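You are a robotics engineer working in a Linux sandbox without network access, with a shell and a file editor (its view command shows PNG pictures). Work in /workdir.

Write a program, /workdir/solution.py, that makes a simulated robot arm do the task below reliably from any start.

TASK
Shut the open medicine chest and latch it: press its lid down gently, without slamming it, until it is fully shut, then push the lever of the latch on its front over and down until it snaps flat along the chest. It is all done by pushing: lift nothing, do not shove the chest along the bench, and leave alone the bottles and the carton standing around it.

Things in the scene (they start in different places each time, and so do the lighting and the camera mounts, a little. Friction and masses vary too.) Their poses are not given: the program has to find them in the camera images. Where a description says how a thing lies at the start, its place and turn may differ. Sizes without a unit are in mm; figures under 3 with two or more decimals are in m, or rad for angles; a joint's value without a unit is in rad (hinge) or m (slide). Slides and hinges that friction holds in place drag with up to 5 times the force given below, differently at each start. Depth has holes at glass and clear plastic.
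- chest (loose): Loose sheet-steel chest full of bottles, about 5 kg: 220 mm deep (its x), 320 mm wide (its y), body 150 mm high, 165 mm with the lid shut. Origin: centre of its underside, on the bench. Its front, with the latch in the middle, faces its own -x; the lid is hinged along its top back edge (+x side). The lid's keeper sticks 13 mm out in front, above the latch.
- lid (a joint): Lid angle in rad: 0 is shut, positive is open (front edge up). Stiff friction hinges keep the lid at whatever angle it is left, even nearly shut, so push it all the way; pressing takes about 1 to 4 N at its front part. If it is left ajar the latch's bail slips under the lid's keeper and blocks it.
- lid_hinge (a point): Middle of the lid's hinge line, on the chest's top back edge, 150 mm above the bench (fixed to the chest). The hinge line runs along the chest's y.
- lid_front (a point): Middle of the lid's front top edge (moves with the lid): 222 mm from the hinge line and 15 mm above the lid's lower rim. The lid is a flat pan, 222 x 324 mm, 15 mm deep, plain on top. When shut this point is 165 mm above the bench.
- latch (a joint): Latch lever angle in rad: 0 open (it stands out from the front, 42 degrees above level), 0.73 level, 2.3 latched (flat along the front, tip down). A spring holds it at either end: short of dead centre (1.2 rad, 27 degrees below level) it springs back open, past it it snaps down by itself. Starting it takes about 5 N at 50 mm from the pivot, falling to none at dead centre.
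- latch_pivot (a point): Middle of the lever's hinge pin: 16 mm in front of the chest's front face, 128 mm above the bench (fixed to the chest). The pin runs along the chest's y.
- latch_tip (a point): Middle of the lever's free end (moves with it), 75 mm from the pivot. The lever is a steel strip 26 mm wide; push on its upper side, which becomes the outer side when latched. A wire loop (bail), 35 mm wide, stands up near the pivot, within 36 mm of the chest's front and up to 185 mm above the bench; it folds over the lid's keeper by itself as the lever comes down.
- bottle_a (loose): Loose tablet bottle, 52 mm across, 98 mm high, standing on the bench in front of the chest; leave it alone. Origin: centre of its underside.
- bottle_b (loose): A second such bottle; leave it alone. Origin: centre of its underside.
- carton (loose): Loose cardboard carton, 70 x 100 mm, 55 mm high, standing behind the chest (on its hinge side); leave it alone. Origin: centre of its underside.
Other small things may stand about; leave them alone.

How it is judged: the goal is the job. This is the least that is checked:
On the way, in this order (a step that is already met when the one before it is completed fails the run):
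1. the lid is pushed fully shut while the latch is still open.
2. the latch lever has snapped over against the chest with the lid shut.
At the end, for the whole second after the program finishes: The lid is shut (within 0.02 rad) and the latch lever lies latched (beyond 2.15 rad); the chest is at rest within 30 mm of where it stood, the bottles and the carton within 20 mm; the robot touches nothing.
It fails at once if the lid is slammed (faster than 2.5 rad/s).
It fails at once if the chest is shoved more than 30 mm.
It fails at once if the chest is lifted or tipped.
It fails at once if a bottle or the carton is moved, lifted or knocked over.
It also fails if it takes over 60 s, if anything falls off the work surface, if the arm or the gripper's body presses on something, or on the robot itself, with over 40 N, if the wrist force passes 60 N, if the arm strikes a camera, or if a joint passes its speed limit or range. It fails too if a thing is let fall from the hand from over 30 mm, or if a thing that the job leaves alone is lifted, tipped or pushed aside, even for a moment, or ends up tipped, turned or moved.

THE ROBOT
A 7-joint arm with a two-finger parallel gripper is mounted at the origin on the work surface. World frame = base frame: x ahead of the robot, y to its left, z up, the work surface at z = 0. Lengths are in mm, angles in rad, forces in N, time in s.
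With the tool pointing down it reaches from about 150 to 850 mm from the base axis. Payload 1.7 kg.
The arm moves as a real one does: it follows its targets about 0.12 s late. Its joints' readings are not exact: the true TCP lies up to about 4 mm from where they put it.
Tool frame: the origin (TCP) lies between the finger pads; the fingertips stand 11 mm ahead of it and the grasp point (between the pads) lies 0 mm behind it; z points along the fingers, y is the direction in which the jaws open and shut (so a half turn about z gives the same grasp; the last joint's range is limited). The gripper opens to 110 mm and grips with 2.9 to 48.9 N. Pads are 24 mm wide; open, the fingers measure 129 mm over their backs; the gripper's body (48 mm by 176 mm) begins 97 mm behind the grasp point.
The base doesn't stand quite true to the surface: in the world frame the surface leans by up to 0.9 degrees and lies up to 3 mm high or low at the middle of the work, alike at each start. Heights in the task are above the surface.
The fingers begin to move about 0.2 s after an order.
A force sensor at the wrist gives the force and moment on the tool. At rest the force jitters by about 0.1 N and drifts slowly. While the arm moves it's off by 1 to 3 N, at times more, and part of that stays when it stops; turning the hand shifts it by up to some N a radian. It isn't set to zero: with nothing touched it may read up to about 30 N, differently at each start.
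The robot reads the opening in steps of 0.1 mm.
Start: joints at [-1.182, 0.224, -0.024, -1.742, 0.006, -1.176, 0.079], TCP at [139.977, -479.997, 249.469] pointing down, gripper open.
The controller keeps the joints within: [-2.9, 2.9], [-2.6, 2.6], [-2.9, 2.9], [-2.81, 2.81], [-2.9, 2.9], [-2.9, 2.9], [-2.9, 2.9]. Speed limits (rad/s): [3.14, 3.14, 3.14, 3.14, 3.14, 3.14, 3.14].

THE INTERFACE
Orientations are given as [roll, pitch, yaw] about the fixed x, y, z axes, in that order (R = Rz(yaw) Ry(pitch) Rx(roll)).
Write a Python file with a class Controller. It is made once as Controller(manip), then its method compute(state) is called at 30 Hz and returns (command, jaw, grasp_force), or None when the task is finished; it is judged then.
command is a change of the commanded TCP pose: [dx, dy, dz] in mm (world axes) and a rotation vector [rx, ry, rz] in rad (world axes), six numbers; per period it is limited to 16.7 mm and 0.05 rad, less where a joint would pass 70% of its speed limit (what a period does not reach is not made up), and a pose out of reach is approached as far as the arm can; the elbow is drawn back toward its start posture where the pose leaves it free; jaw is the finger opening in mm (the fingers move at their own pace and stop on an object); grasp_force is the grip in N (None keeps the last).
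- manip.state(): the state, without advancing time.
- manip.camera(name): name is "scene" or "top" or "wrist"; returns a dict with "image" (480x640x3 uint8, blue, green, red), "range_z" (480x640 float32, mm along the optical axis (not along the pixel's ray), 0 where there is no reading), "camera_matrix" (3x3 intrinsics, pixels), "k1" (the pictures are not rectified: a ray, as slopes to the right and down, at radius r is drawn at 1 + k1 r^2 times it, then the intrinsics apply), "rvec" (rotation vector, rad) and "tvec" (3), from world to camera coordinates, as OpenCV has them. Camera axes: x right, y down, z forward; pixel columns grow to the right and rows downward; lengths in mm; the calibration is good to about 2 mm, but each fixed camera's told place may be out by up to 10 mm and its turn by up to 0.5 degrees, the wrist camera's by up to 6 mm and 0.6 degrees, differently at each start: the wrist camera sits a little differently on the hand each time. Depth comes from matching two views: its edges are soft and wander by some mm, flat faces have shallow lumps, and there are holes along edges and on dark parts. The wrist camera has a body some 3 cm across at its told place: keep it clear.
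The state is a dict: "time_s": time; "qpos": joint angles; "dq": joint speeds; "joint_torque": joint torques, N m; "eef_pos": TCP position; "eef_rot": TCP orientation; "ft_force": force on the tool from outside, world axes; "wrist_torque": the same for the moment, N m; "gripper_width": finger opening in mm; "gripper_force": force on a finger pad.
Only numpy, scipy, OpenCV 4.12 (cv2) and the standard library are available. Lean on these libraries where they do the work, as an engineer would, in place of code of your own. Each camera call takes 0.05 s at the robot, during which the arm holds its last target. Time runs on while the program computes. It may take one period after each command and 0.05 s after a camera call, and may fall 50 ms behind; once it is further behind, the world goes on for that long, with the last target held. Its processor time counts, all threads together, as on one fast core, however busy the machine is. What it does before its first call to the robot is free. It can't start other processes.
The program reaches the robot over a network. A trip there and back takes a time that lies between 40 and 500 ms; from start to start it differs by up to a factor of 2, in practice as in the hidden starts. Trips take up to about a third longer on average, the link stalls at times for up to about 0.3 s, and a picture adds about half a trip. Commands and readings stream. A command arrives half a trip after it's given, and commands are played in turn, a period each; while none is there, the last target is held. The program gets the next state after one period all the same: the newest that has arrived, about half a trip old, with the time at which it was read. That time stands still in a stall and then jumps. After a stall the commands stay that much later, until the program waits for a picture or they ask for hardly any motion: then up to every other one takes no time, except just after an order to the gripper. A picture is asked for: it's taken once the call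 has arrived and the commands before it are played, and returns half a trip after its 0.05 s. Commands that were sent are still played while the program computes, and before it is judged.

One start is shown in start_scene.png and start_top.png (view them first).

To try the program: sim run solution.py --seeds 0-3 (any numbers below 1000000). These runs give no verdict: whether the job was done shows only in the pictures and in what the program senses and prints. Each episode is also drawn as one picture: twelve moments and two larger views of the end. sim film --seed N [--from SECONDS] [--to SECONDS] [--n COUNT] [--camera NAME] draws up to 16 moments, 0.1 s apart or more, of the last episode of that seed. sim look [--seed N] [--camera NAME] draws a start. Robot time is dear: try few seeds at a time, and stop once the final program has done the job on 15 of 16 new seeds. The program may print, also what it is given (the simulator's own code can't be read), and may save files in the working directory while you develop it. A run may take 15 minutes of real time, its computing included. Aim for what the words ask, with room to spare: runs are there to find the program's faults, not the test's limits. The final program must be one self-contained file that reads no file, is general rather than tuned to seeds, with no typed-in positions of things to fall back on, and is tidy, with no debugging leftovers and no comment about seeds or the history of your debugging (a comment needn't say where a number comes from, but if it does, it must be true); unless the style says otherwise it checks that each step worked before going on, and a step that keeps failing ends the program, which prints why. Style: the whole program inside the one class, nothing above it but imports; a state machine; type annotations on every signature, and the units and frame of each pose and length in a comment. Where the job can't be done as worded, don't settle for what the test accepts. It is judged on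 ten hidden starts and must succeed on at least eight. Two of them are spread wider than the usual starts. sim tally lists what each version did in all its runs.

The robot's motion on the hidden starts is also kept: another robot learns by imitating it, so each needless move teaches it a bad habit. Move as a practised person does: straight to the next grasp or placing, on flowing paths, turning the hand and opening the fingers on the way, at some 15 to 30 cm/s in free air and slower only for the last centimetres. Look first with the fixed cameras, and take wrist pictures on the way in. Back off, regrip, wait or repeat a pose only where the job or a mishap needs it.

View /workdir/start_scene.png

View /workdir/start_top.png

```bash
cd /workdir; ls -la; sim --help; sim run --help; sim look --help; sim film --help; python3 -V; nproc; python3 -c "import matplotlib; print('mpl')"
```

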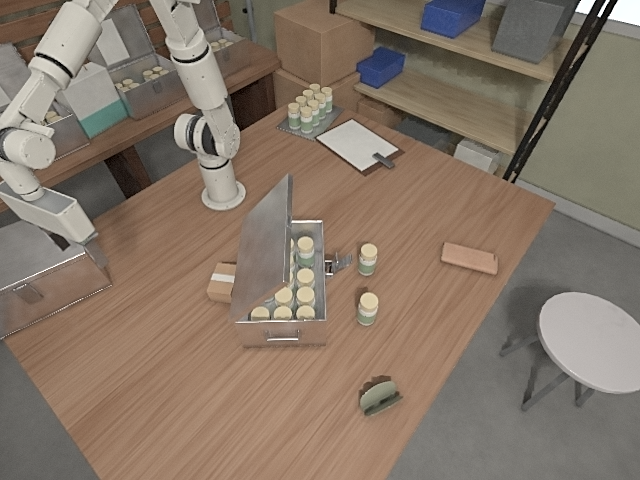

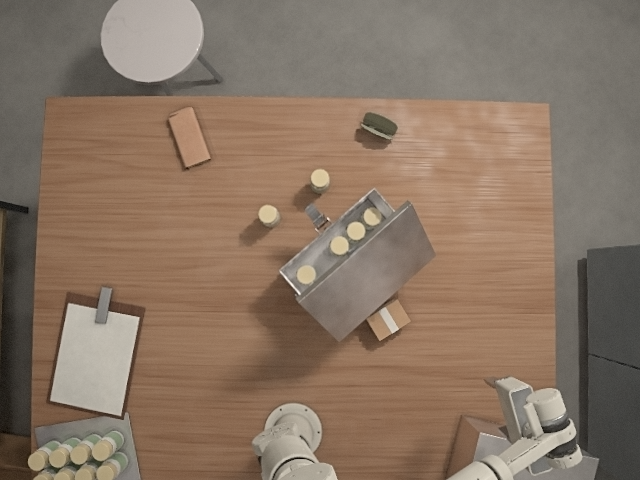

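```text
total 820
drwxr-xr-x  3 agent agent   4096 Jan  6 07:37 .
drwxr-xr-x 23 root  root    4096 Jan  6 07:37 ..
drwxr-xr-x  2 agent agent   4096 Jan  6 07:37 pics
-rw-r--r--  1 agent agent 439600 Jan  1  1970 start_scene.png
-rw-r--r--  1 agent agent 381185 Jan  1  1970 start_top.png
usage: sim [-h] {run,look,film,tally} ...

positional arguments:
  {run,look,film,tally}

options:
  -h, --help            show this help message and exit
usage: sim run [-h] [--seeds SEEDS] [--film] program

positional arguments:
  program

options:
  -h, --help     show this help message and exit
  --seeds SEEDS
  --film
usage: sim look [-h] [--seed SEED] [--camera CAMERA]

options:
  -h, --help       show this help message and exit
  --seed SEED
  --camera CAMERA
usage: sim film [-h] [--seed SEED] [--from START] [--to STOP] [--n N]
                [--camera CAMERA]

options:
  -h, --help       show this help message and exit
  --seed SEED
  --from START
  --to STOP
  --n N
  --camera CAMERA
Python 3.13.15
4
Traceback (most recent call last):
  File "<string>", line 1, in <module>
    import matplotlib; print('mpl')
    ^^^^^^^^^^^^^^^^^
ModuleNotFoundError: No module named 'matplotlib'
```

```bash
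cd /workdir; for s in 0 1 2 3 4 5 6 7 8 9 10 11; do sim look --seed $s --camera top; done; sim look --seed 0 --camera wrist; ls pics
```

```text
picture: /workdir/pics/look_1.png
picture: /workdir/pics/look_2.png
picture: /workdir/pics/look_3.png
picture: /workdir/pics/look_4.png
picture: /workdir/pics/look_5.png
picture: /workdir/pics/look_6.png
picture: /workdir/pics/look_7.png
picture: /workdir/pics/look_8.png
picture: /workdir/pics/look_9.png
picture: /workdir/pics/look_10.png
picture: /workdir/pics/look_11.png
picture: /workdir/pics/look_12.png
picture: /workdir/pics/look_13.png
look_1.png
look_10.png
look_11.png
look_12.png
look_13.png
look_2.png
look_3.png
look_4.png
look_5.png
look_6.png
look_7.png
look_8.png
look_9.png
```

```bash
cd /workdir; python3 -c "
import cv2,numpy as np
im=[cv2.imread(f'pics/look_{i}.png') for i in range(1,13)]
print(im[0].shape)
im=[cv2.resize(i,(560,420)) for i in im]
cv2.imwrite('m.png',np.vstack([np.hstack(im[i:i+3]) for i in range(0,12,3)]))"
```

View /workdir/m.png

View /workdir/pics/look_13.png

```text
(480, 640, 3)
```

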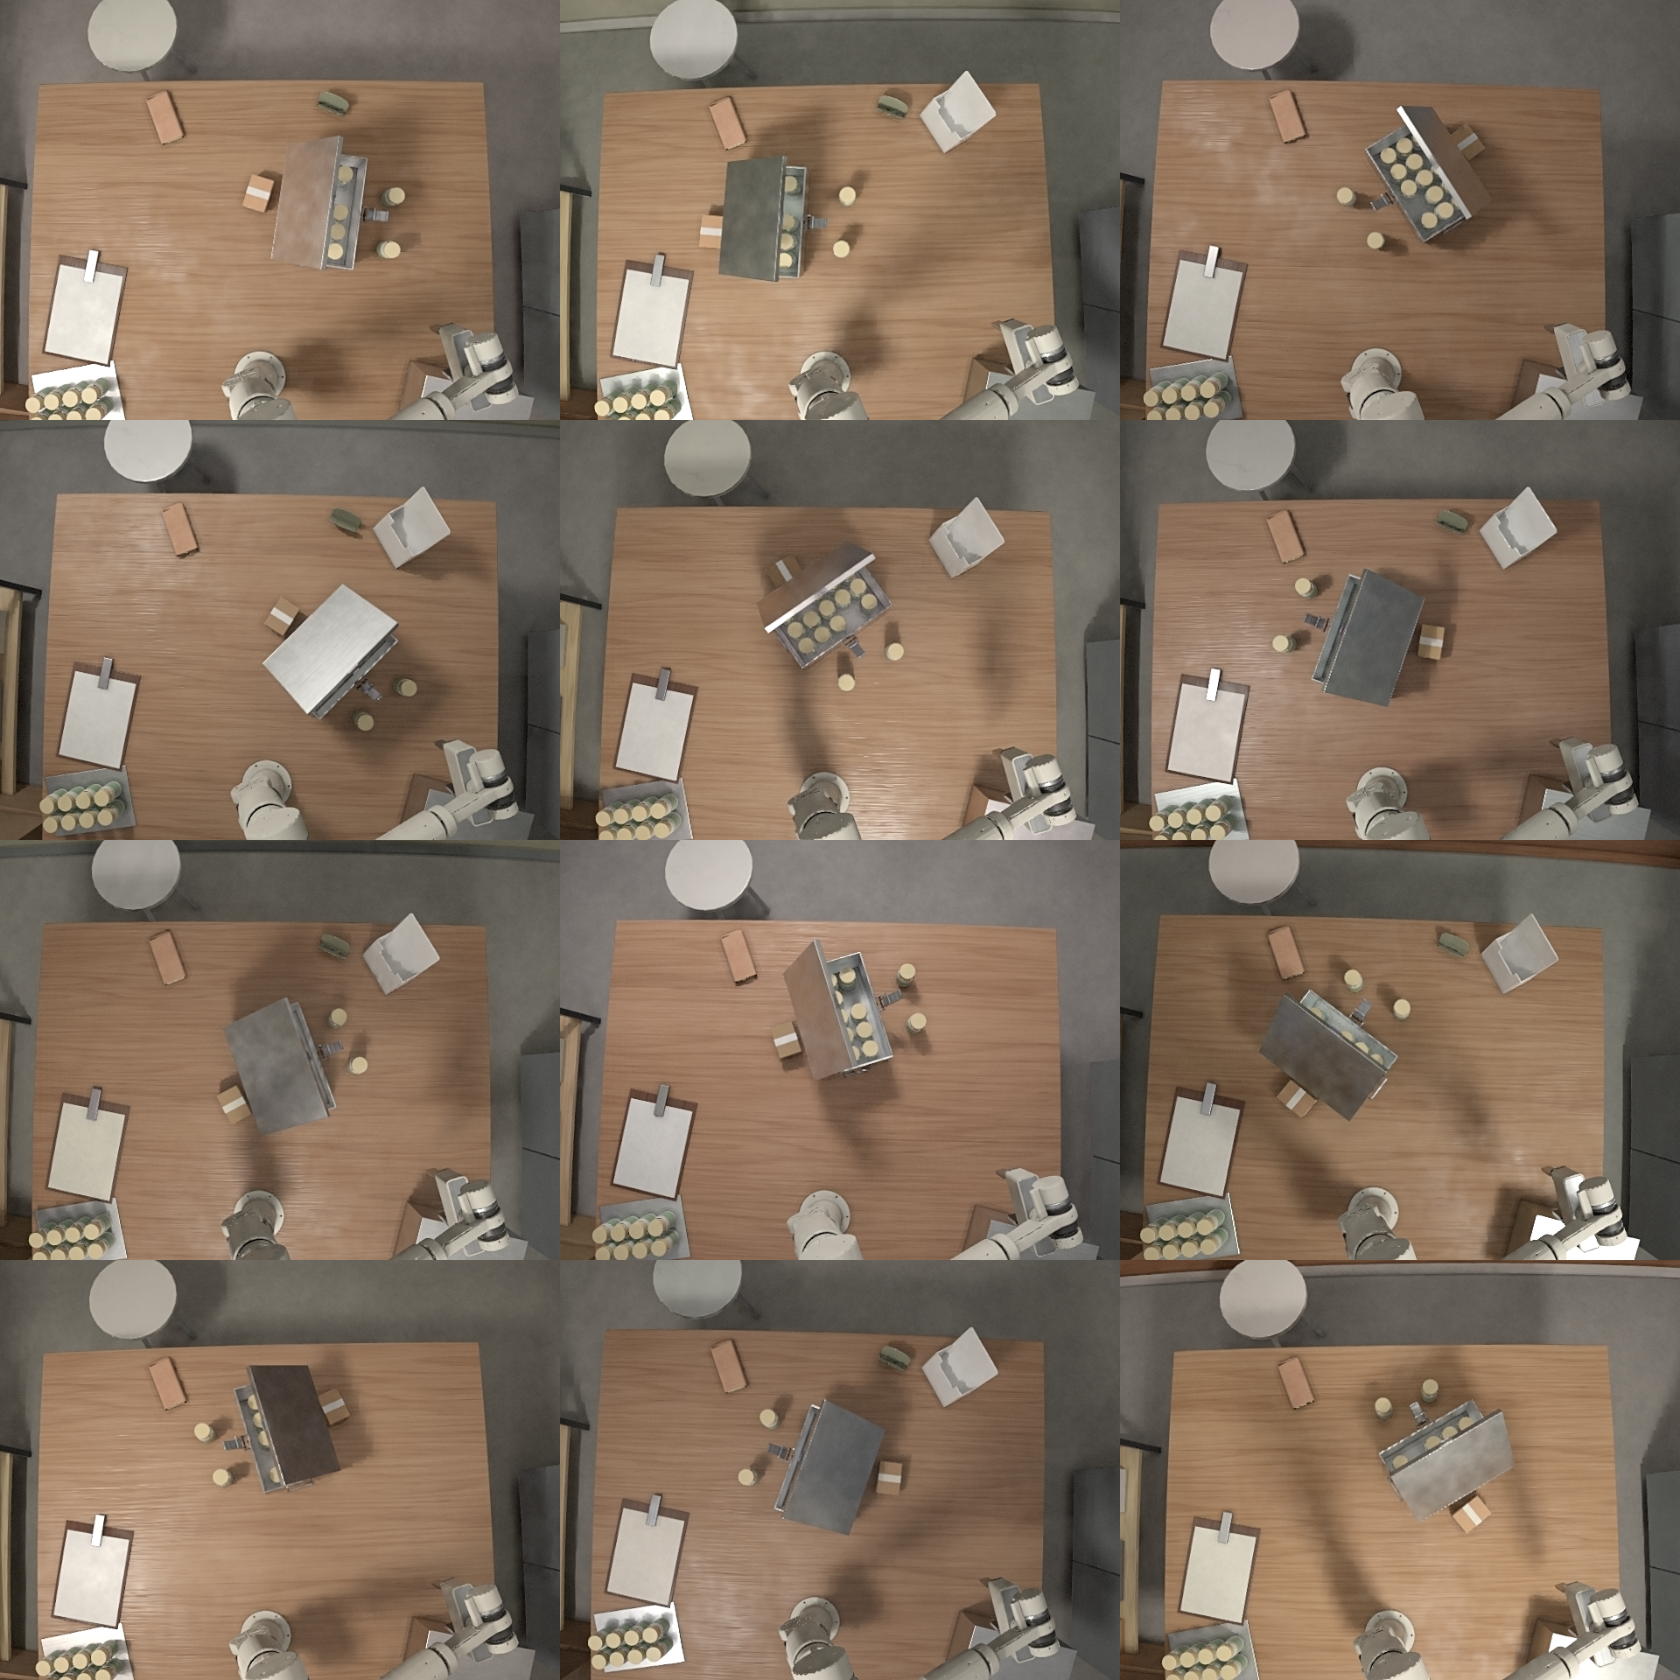

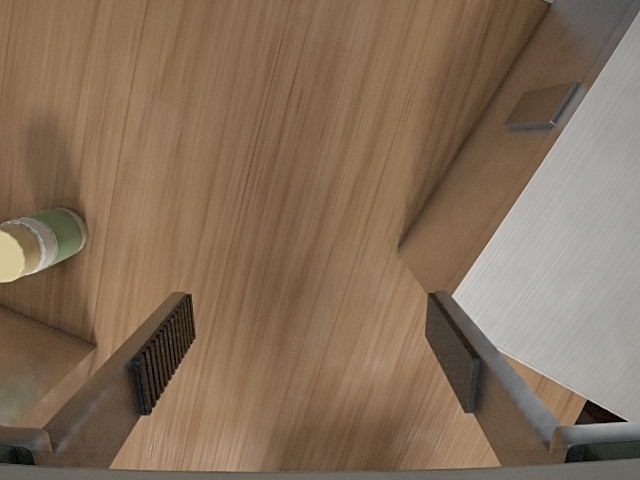

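```bash
cd /workdir; mkdir -p data; cat > grab.py <<'E'
import numpy as np, pickle, time, os
class Controller:
    def __init__(s, manip):
        s.m=manip
    def compute(s, st):
        d={'state':st}
        for n in ('top','scene','wrist'):
            d[n]=s.m.camera(n); print(n, s.m.state()['time_s'])
        k=len(os.listdir('data'))
        pickle.dump(d,open(f'data/s{k:02d}.pkl','wb'))
        print(k,os.getcwd())
        if k==0:
            print(st)
            for n in ('top','scene','wrist'): print({a:b for a,b in d[n].items() if a not in('image','range_z')})
        return None
E
sim run grab.py --seeds 0; for s in 1 2 3 4 7 8 11; do sim run grab.py --seeds $s; done; ls data
```

```text
seed 0: ran (1.91 s)
  peaks (forces smoothed over 0.04 s; joint_speed as a share of its limit): {'wrist_N': 0.02, 'joint_speed': 0.0}
  printed:
    top 0.15
    scene 0.3833
    wrist 0.55
    0 /workdir
    {'time_s': 0.0, 'qpos': array([-1.18229786,  0.22426489, -0.02385188, -1.74298634,  0.00580678,
           -1.17577401,  0.07920206]), 'dq': array([-7.07597476e-04, -4.68874811e-04, -9.80541803e-04,  7.19553859e-05,
            1.55272079e-04,  8.07023426e-04,  1.13123380e-04]), 'joint_torque': array([-8.20958721e-02, -1.82850146e+01, -7.40489278e-01,  1.04853234e+01,
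           -4.83167821e-01,  5.43277246e-02,  8.18994261e-03]), 'eef_pos': array([ 139.91919276, -479.69247752,  248.90310245]), 'eef_rot': array([ 3.14153708e+00,  1.36490274e-03, -1.28699667e+00]), 'ft_force': array([ 3.06381838,  5.63023319, -9.41415511]), 'wrist_torque': array([ 0.19218162, -0.01497194,  0.05194349]), 'gripper_force': 0.0, 'gripper_width': 110.29499999999999}
    {'camera_matrix': array([[485.34527719,   0.        , 323.82340586],
           [  0.        , 485.34527719, 235.03450249],
           [  0.        ,   0.        ,   1.        ]]), 'k1': -0.08567458086881426, 'rvec': array([ 2.16591122, -2.18868274,  0.0811372 ]), 'tvec': array([ -68.80678969,  538.18183813, 1311.02355859])}
    {'camera_matrix': array([[363.7337728 ,   0.        , 321.58874631],
           [  0.        , 363.7337728 , 243.1272484 ],
           [  0.        ,   0.        ,   1.        ]]), 'k1': 0.021148697553071666, 'rvec': array([ 2.35787458,  0.84995549, -0.28188794]), 'tvec': array([-352.4656239 , -166.11662235, 1336.80106972])}
    {'camera_matrix': array([[406.77541094,   0.        , 322.38224811],
           [  0.        , 406.77541094, 244.57347318],
           [  0.        ,   0.        ,   1.        ]]), 'k1': -0.06489905431841286, 'rvec': array([-0.43497567,  3.04354051,  0.41715349]), 'tvec': array([ -7.67999682, 445.49780501, 556.74840215])}
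1 run
seed 1: ran (1.72 s)
  peaks (forces smoothed over 0.04 s; joint_speed as a share of its limit): {'wrist_N': 0.02, 'joint_speed': 0.0}
  printed:
    top 0.1083
    scene 0.25
    wrist 0.3833
    1 /workdir
1 run
seed 2: ran (2.0 s)
  peaks (forces smoothed over 0.04 s; joint_speed as a share of its limit): {'wrist_N': 0.02, 'joint_speed': 0.0}
  printed:
    top 0.2333
    scene 0.425
    wrist 0.65
    2 /workdir
1 run
seed 3: ran (1.69 s)
  peaks (forces smoothed over 0.04 s; joint_speed as a share of its limit): {'wrist_N': 0.02, 'joint_speed': 0.0}
  printed:
    top 0.1083
    scene 0.2333
    wrist 0.3667
    3 /workdir
1 run
seed 4: ran (1.78 s)
  peaks (forces smoothed over 0.04 s; joint_speed as a share of its limit): {'wrist_N': 0.02, 'joint_speed': 0.0}
  printed:
    top 0.125
    scene 0.275
    wrist 0.45
    4 /workdir
1 run
seed 7: ran (1.69 s)
  peaks (forces smoothed over 0.04 s; joint_speed as a share of its limit): {'wrist_N': 0.02, 'joint_speed': 0.0}
  printed:
    top 0.1083
    scene 0.2333
    wrist 0.3667
    5 /workdir
1 run
seed 8: ran (1.8 s)
  peaks (forces smoothed over 0.04 s; joint_speed as a share of its limit): {'wrist_N': 0.02, 'joint_speed': 0.0}
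  printed:
    top 0.1333
    scene 0.3
    wrist 0.4667
    6 /workdir
1 run
seed 11: ran (1.88 s)
  peaks (forces smoothed over 0.04 s; joint_speed as a share of its limit): {'wrist_N': 0.02, 'joint_speed': 0.0}
  printed:
    top 0.1417
    scene 0.325
    wrist 0.5167
    7 /workdir
1 run
s00.pkl
s01.pkl
s02.pkl
s03.pkl
s04.pkl
s05.pkl
s06.pkl
s07.pkl
```

```bash
cd /workdir; cat > u.py <<'E'
import numpy as np, cv2, pickle
from scipy.spatial.transform import Rotation as Rot
np.set_printoptions(precision=3,suppress=True,linewidth=170)
def load(k): return pickle.load(open(f'data/s{k:02d}.pkl','rb'))
def cloud(c):
    K=c['camera_matrix'];v,u=np.mgrid[:480,:640]
    p=np.stack([(u-K[0,2])/K[0,0],(v-K[1,2])/K[1,1]],-1);q=p.copy()
    for _ in range(8): q=p/(1+c['k1']*(q**2).sum(-1,keepdims=True))
    z=c['range_z'][...,None]
    P=np.concatenate([q*z,z],-1);R=cv2.Rodrigues(np.array(c['rvec']))[0]
    W=(P-np.ravel(c['tvec']))@R
    W[z[...,0]==0]=np.nan
    return W
def campos(c):
    R=cv2.Rodrigues(np.array(c['rvec']))[0];return -R.T@np.ravel(c['tvec']),R.T
def hm(W,lo=-20,hi=400):
    z=np.nan_to_num((W[...,2]-lo)/(hi-lo)).clip(0,1)
    im=cv2.applyColorMap((z*255).astype(np.uint8),cv2.COLORMAP_TURBO);im[np.isnan(W[...,2])]=0
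    return im
E
python3 -c "
from u import *
rows=[]
for k in (0,2,4,6):
    d=load(k); rows.append(np.hstack([hm(cloud(d['top'])),hm(cloud(d['scene'])),d['scene']['image']]))
cv2.imwrite('m.png',np.vstack(rows))
for k in range(8):
    d=load(k);s=d['state'];R=Rot.from_euler('xyz',s['eef_rot']).as_matrix()
    p,Rc=campos(d['wrist']);print(campos(d['top'])[0],campos(d['scene'])[0],R.T@(p-s['eef_pos']))
print(R.T@Rc, R)
"
```

View /workdir/m.png

```text
[ 430.099  -82.016 1349.609] [ 870.951 -510.884  958.804] [  78.994    7.372 -167.512]
[ 407.658  -70.082 1367.608] [ 875.446 -530.778  916.429] [  78.993    7.373 -167.515]
[ 422.6    -55.122 1377.501] [ 888.965 -501.353  940.674] [  78.99     7.378 -167.518]
[ 435.165  -71.671 1377.421] [ 889.492 -515.903  942.117] [  78.992    7.374 -167.513]
[ 409.535  -83.779 1369.133] [ 886.638 -492.059  945.382] [  78.994    7.372 -167.514]
[ 403.438  -81.499 1352.567] [ 864.101 -524.417  917.143] [  78.995    7.371 -167.516]
[ 441.599  -64.826 1366.857] [ 906.531 -508.924  916.758] [  78.99     7.376 -167.517]
[ 414.523  -79.713 1379.716] [ 864.946 -493.245  940.939] [  78.993    7.375 -167.52 ]
[[ 0.    -0.963 -0.268]
 [ 1.     0.     0.   ]
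 [-0.    -0.268  0.963]] [[ 0.28  -0.96  -0.   ]
 [-0.96  -0.28   0.001]
 [-0.001  0.    -1.   ]]
```

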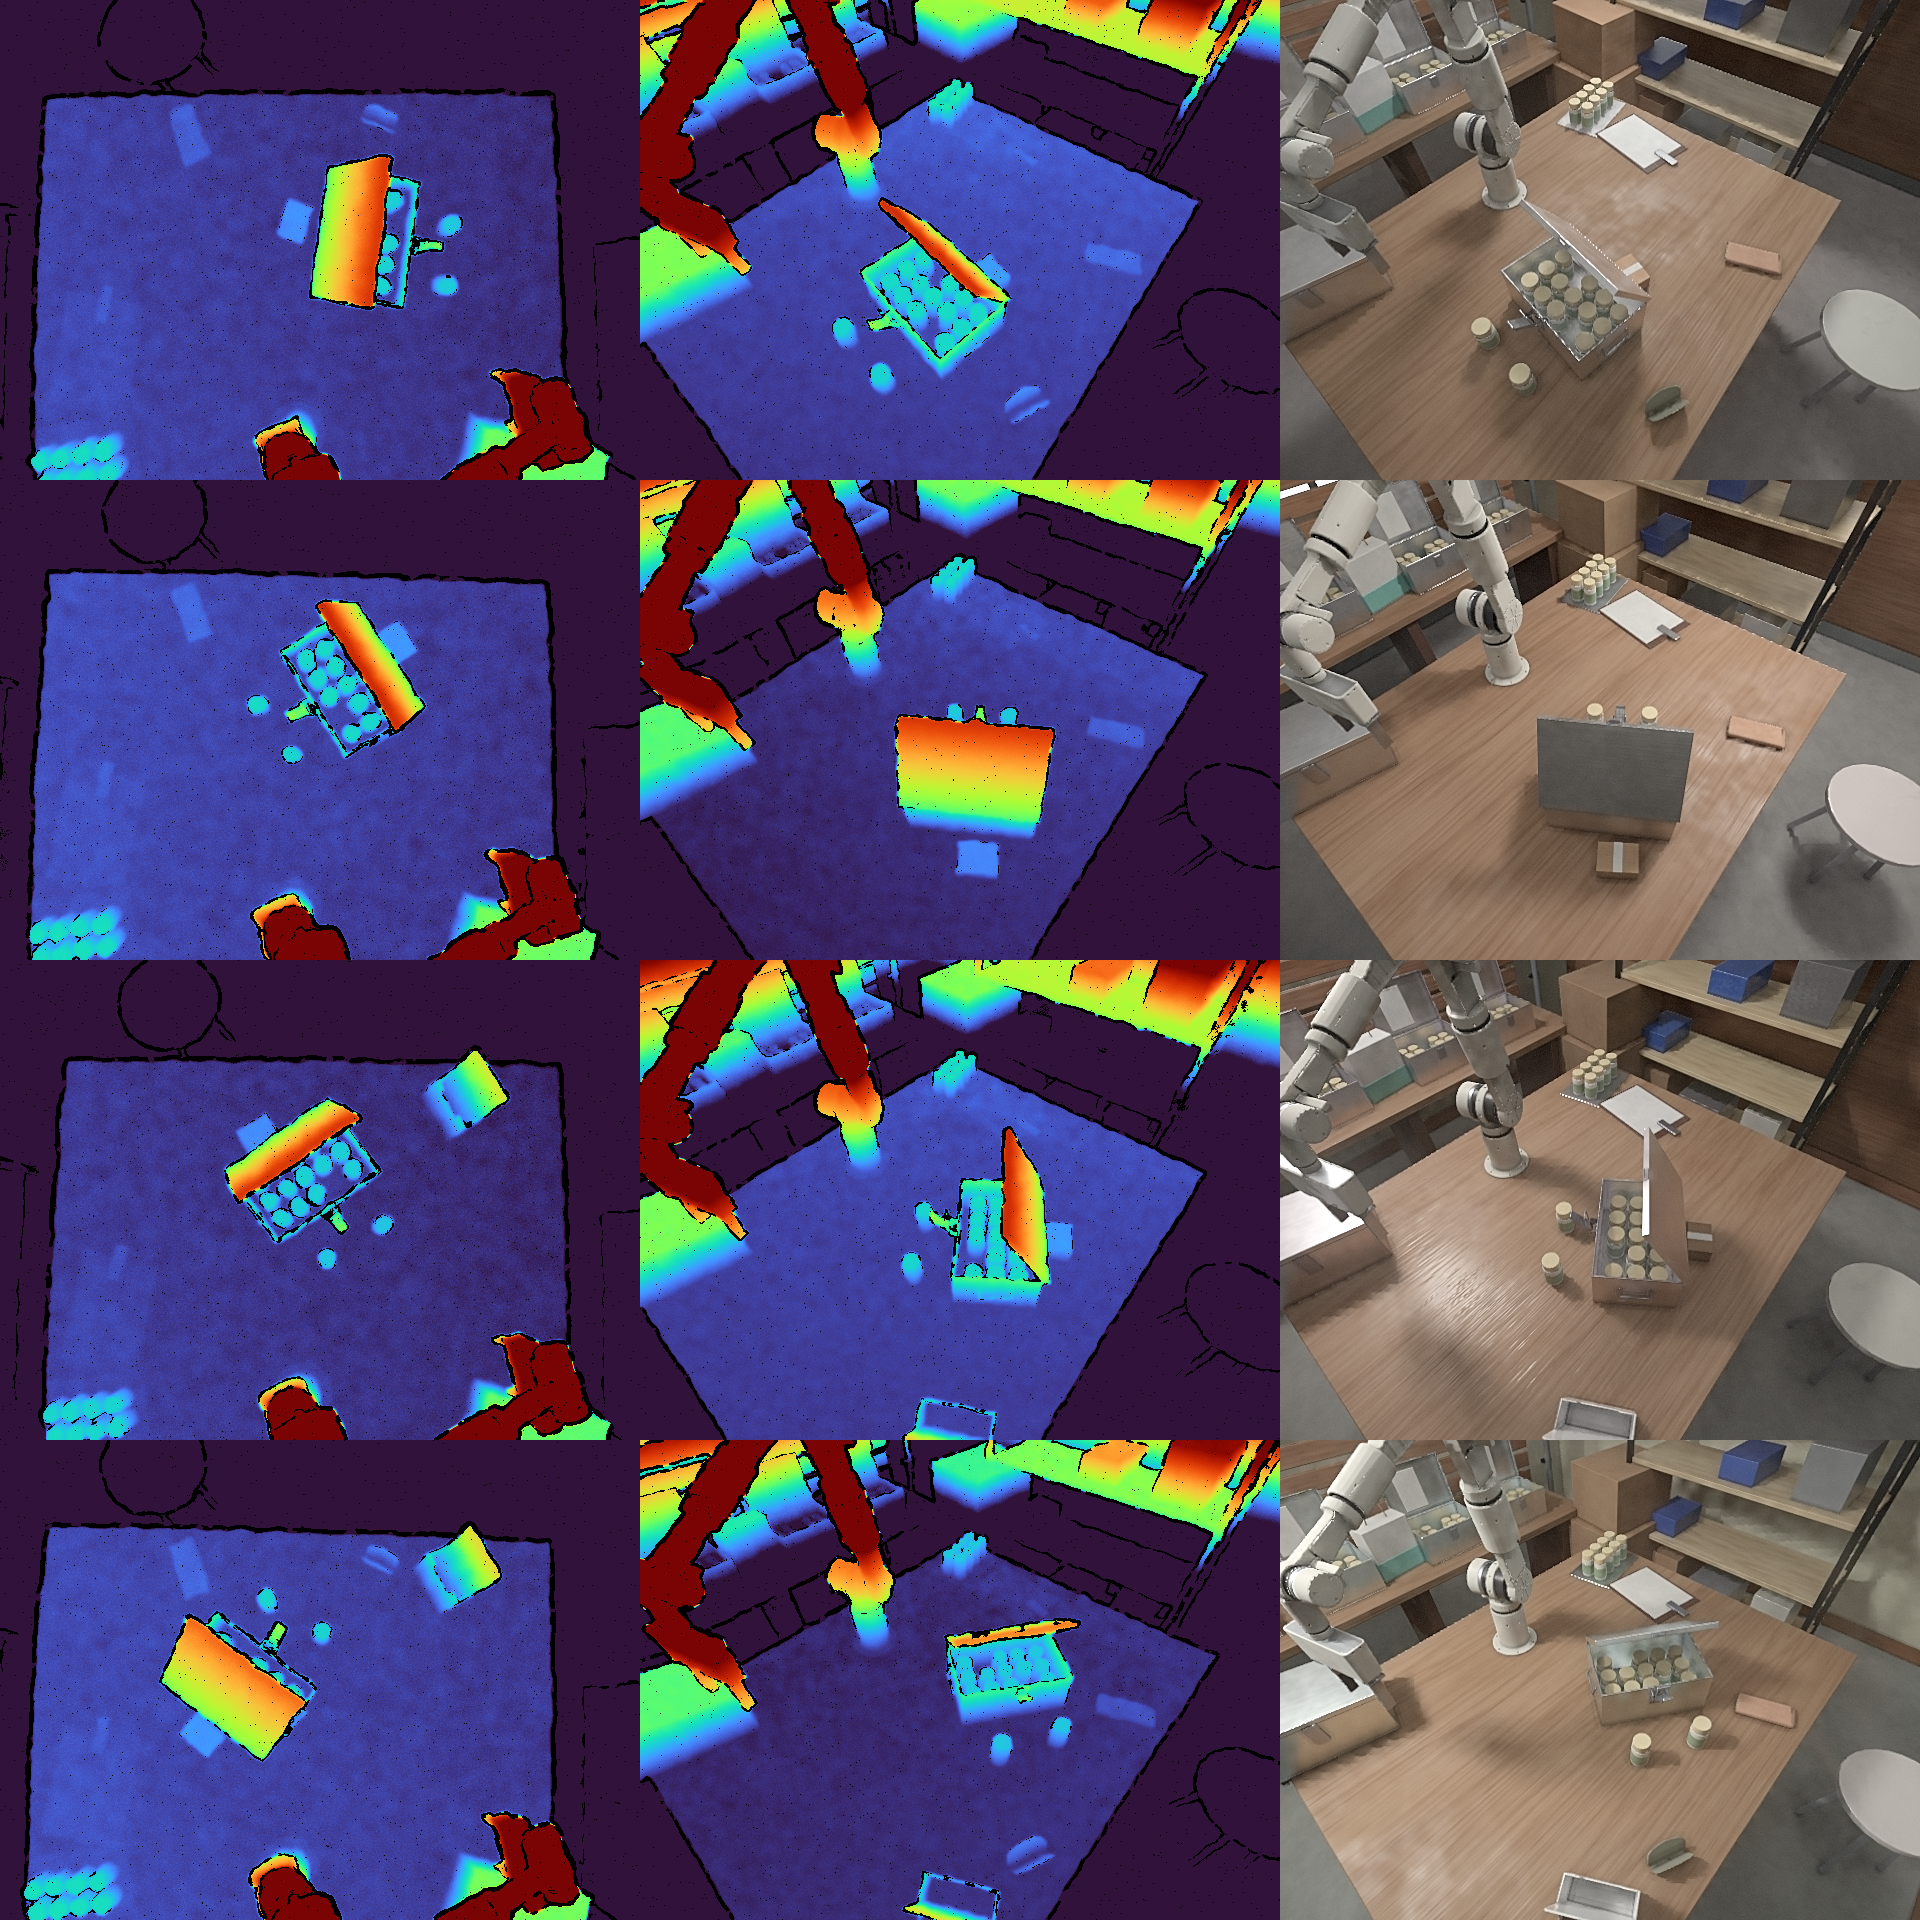

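```bash
cd /workdir; cat > p1.py <<'E'
from u import *
def plane(P,tols):
    keep=np.ones(len(P),bool)
    for t in tols:
        c=P[keep].mean(0);n=np.linalg.svd(P[keep]-c,full_matrices=False)[2][2]
        keep=abs((P-c)@n)<t
    return c,n*np.sign(n[2]),keep
for k in range(8):
  d=load(k)
  for cam in('top','scene'):
    W=cloud(d[cam])
    m=(abs(W[...,2])<30)&(W[...,0]>150)&(W[...,0]<850)&(abs(W[...,1])<450)
    c,n,keep=plane(W[m][::7],(12,6,4))
    h=(W-c)@n
    m=((h>180)&(h<420)&(W[...,0]>100)&(W[...,0]<950)&(abs(W[...,1])<550)).astype(np.uint8)
    N,lab,st,_=cv2.connectedComponentsWithStats(m,connectivity=4)
    for i in range(1,N):
        if st[i,4]<500: continue
        P=W[lab==i];c2,n2,kp=plane(P,(20,10,5,4));P=P[kp]
        th=np.arccos(n2@n);y=np.cross(n,n2);y/=np.linalg.norm(y);x=np.cross(y,n);up=np.cross(n2,y)
        a=np.percentile(P@y,[.3,99.7]);
        if abs(a[1]-a[0]-324)>40: continue
        hh=150+15*np.cos(th); p0=c2+up*(hh-(c2-c)@n)/(up@n); p0+=y*(a.mean()-p0@y); H=p0-15*n2
        print(k,cam,len(P),'%.2f'%kp.mean(),'th %.1f yaw %.1f w %.0f len %.0f'%(np.degrees(th),np.degrees(np.arctan2(x[1],x[0])),a[1]-a[0],np.percentile((P-p0)@up,99.5)),H,H-110*x,'table',n,c[2]-n[:2]@([500,0]-c[:2]))
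rows=[]
for k in (0,1):
    d=load(k);z=d['wrist']['range_z'];rows.append(cv2.applyColorMap((z/500*255).clip(0,255).astype(np.uint8),cv2.COLORMAP_TURBO));print(z[z>0].min())
cv2.imwrite('m.png',np.hstack(rows))
E
python3 p1.py
```

View /workdir/m.png

```text
0 top 7108 0.89 th 55.6 yaw 81.0 w 311 len 225 [537.867 -73.006 152.166] [ 520.644 -181.645  151.123] table [ 0.002 -0.01   1.   ] 2.9710374729716245
0 scene 2088 0.80 th 55.1 yaw 81.2 w 322 len 225 [528.519 -75.336 160.057] [ 511.713 -184.036  158.684] table [ 0.006 -0.014  1.   ] 11.235506864348098
1 top 7161 0.90 th 34.9 yaw 84.9 w 312 len 224 [491.91  284.397 151.327] [482.143 174.845 149.599] table [ 0.003 -0.016  1.   ] -3.270571511243772
1 scene 1628 0.84 th 33.9 yaw 85.5 w 325 len 229 [501.419 272.1   151.43 ] [492.817 162.445 150.154] table [-0.003 -0.011  1.   ] -1.6954405291464731
2 top 3928 0.88 th 58.7 yaw -57.1 w 312 len 225 [ 681.336 -230.633  156.333] [ 621.635 -138.247  157.051] table [-0.002 -0.009  1.   ] 8.039828424174287
2 scene 11676 0.96 th 59.2 yaw -57.0 w 313 len 222 [ 668.374 -225.383  146.525] [ 608.513 -133.108  147.93 ] table [-0.    -0.015  1.   ] -0.06866789667529227
3 top 8176 0.87 th 39.8 yaw 45.9 w 309 len 219 [ 502.892 -112.608  159.742] [ 426.317 -191.578  159.716] table [ 0.003 -0.003  1.   ] 10.063465770141876
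3 scene 6670 0.93 th 39.6 yaw 46.3 w 313 len 221 [ 506.55  -109.98   147.421] [ 430.506 -189.461  146.957] table [-0.002 -0.004  1.   ] -2.1796970562117735
4 top 3683 0.86 th 59.0 yaw 36.1 w 308 len 223 [672.076  64.106 148.893] [583.185  -0.688 148.602] table [ 0.003 -0.008  1.   ] -1.1567552603925375
4 scene 3496 0.86 th 58.9 yaw 36.0 w 317 len 223 [675.202  60.103 158.685] [586.192  -4.529 158.454] table [ 0.003 -0.008  1.   ] 8.76256325088222
5 top 5601 0.87 th 60.3 yaw 108.5 w 315 len 224 [573.989  66.437 151.855] [608.834 -37.896 151.259] table [-0.006 -0.008  1.   ] 0.8766622212834491
5 scene 2112 0.88 th 57.9 yaw 108.5 w 328 len 225 [571.647  70.802 155.774] [606.587 -33.495 154.591] table [ 0.004 -0.01   1.   ] 5.389045037412581
6 top 7711 0.90 th 39.1 yaw 144.4 w 308 len 220 [406.083 186.011 159.446] [495.531 121.989 158.901] table [ 0.    -0.008  1.   ] 7.9036321798573175
6 scene 761 0.69 th 36.9 yaw 145.0 w 322 len 229 [409.36  190.738 144.023] [499.447 127.619 144.573] table [-0.006 -0.001  1.   ] -5.493957685928226
7 top 6941 0.89 th 51.2 yaw -149.6 w 311 len 223 [ 443.115 -228.125  146.318] [ 538.035 -172.536  146.21 ] table [ 0.005 -0.007  1.   ] -2.410529722491679
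7 scene 5043 0.89 th 50.2 yaw -150.0 w 317 len 223 [ 447.369 -237.268  148.54 ] [ 542.639 -182.281  148.488] table [ 0.004 -0.005  1.   ] -0.4052677113344759
68.00284
67.409355
```

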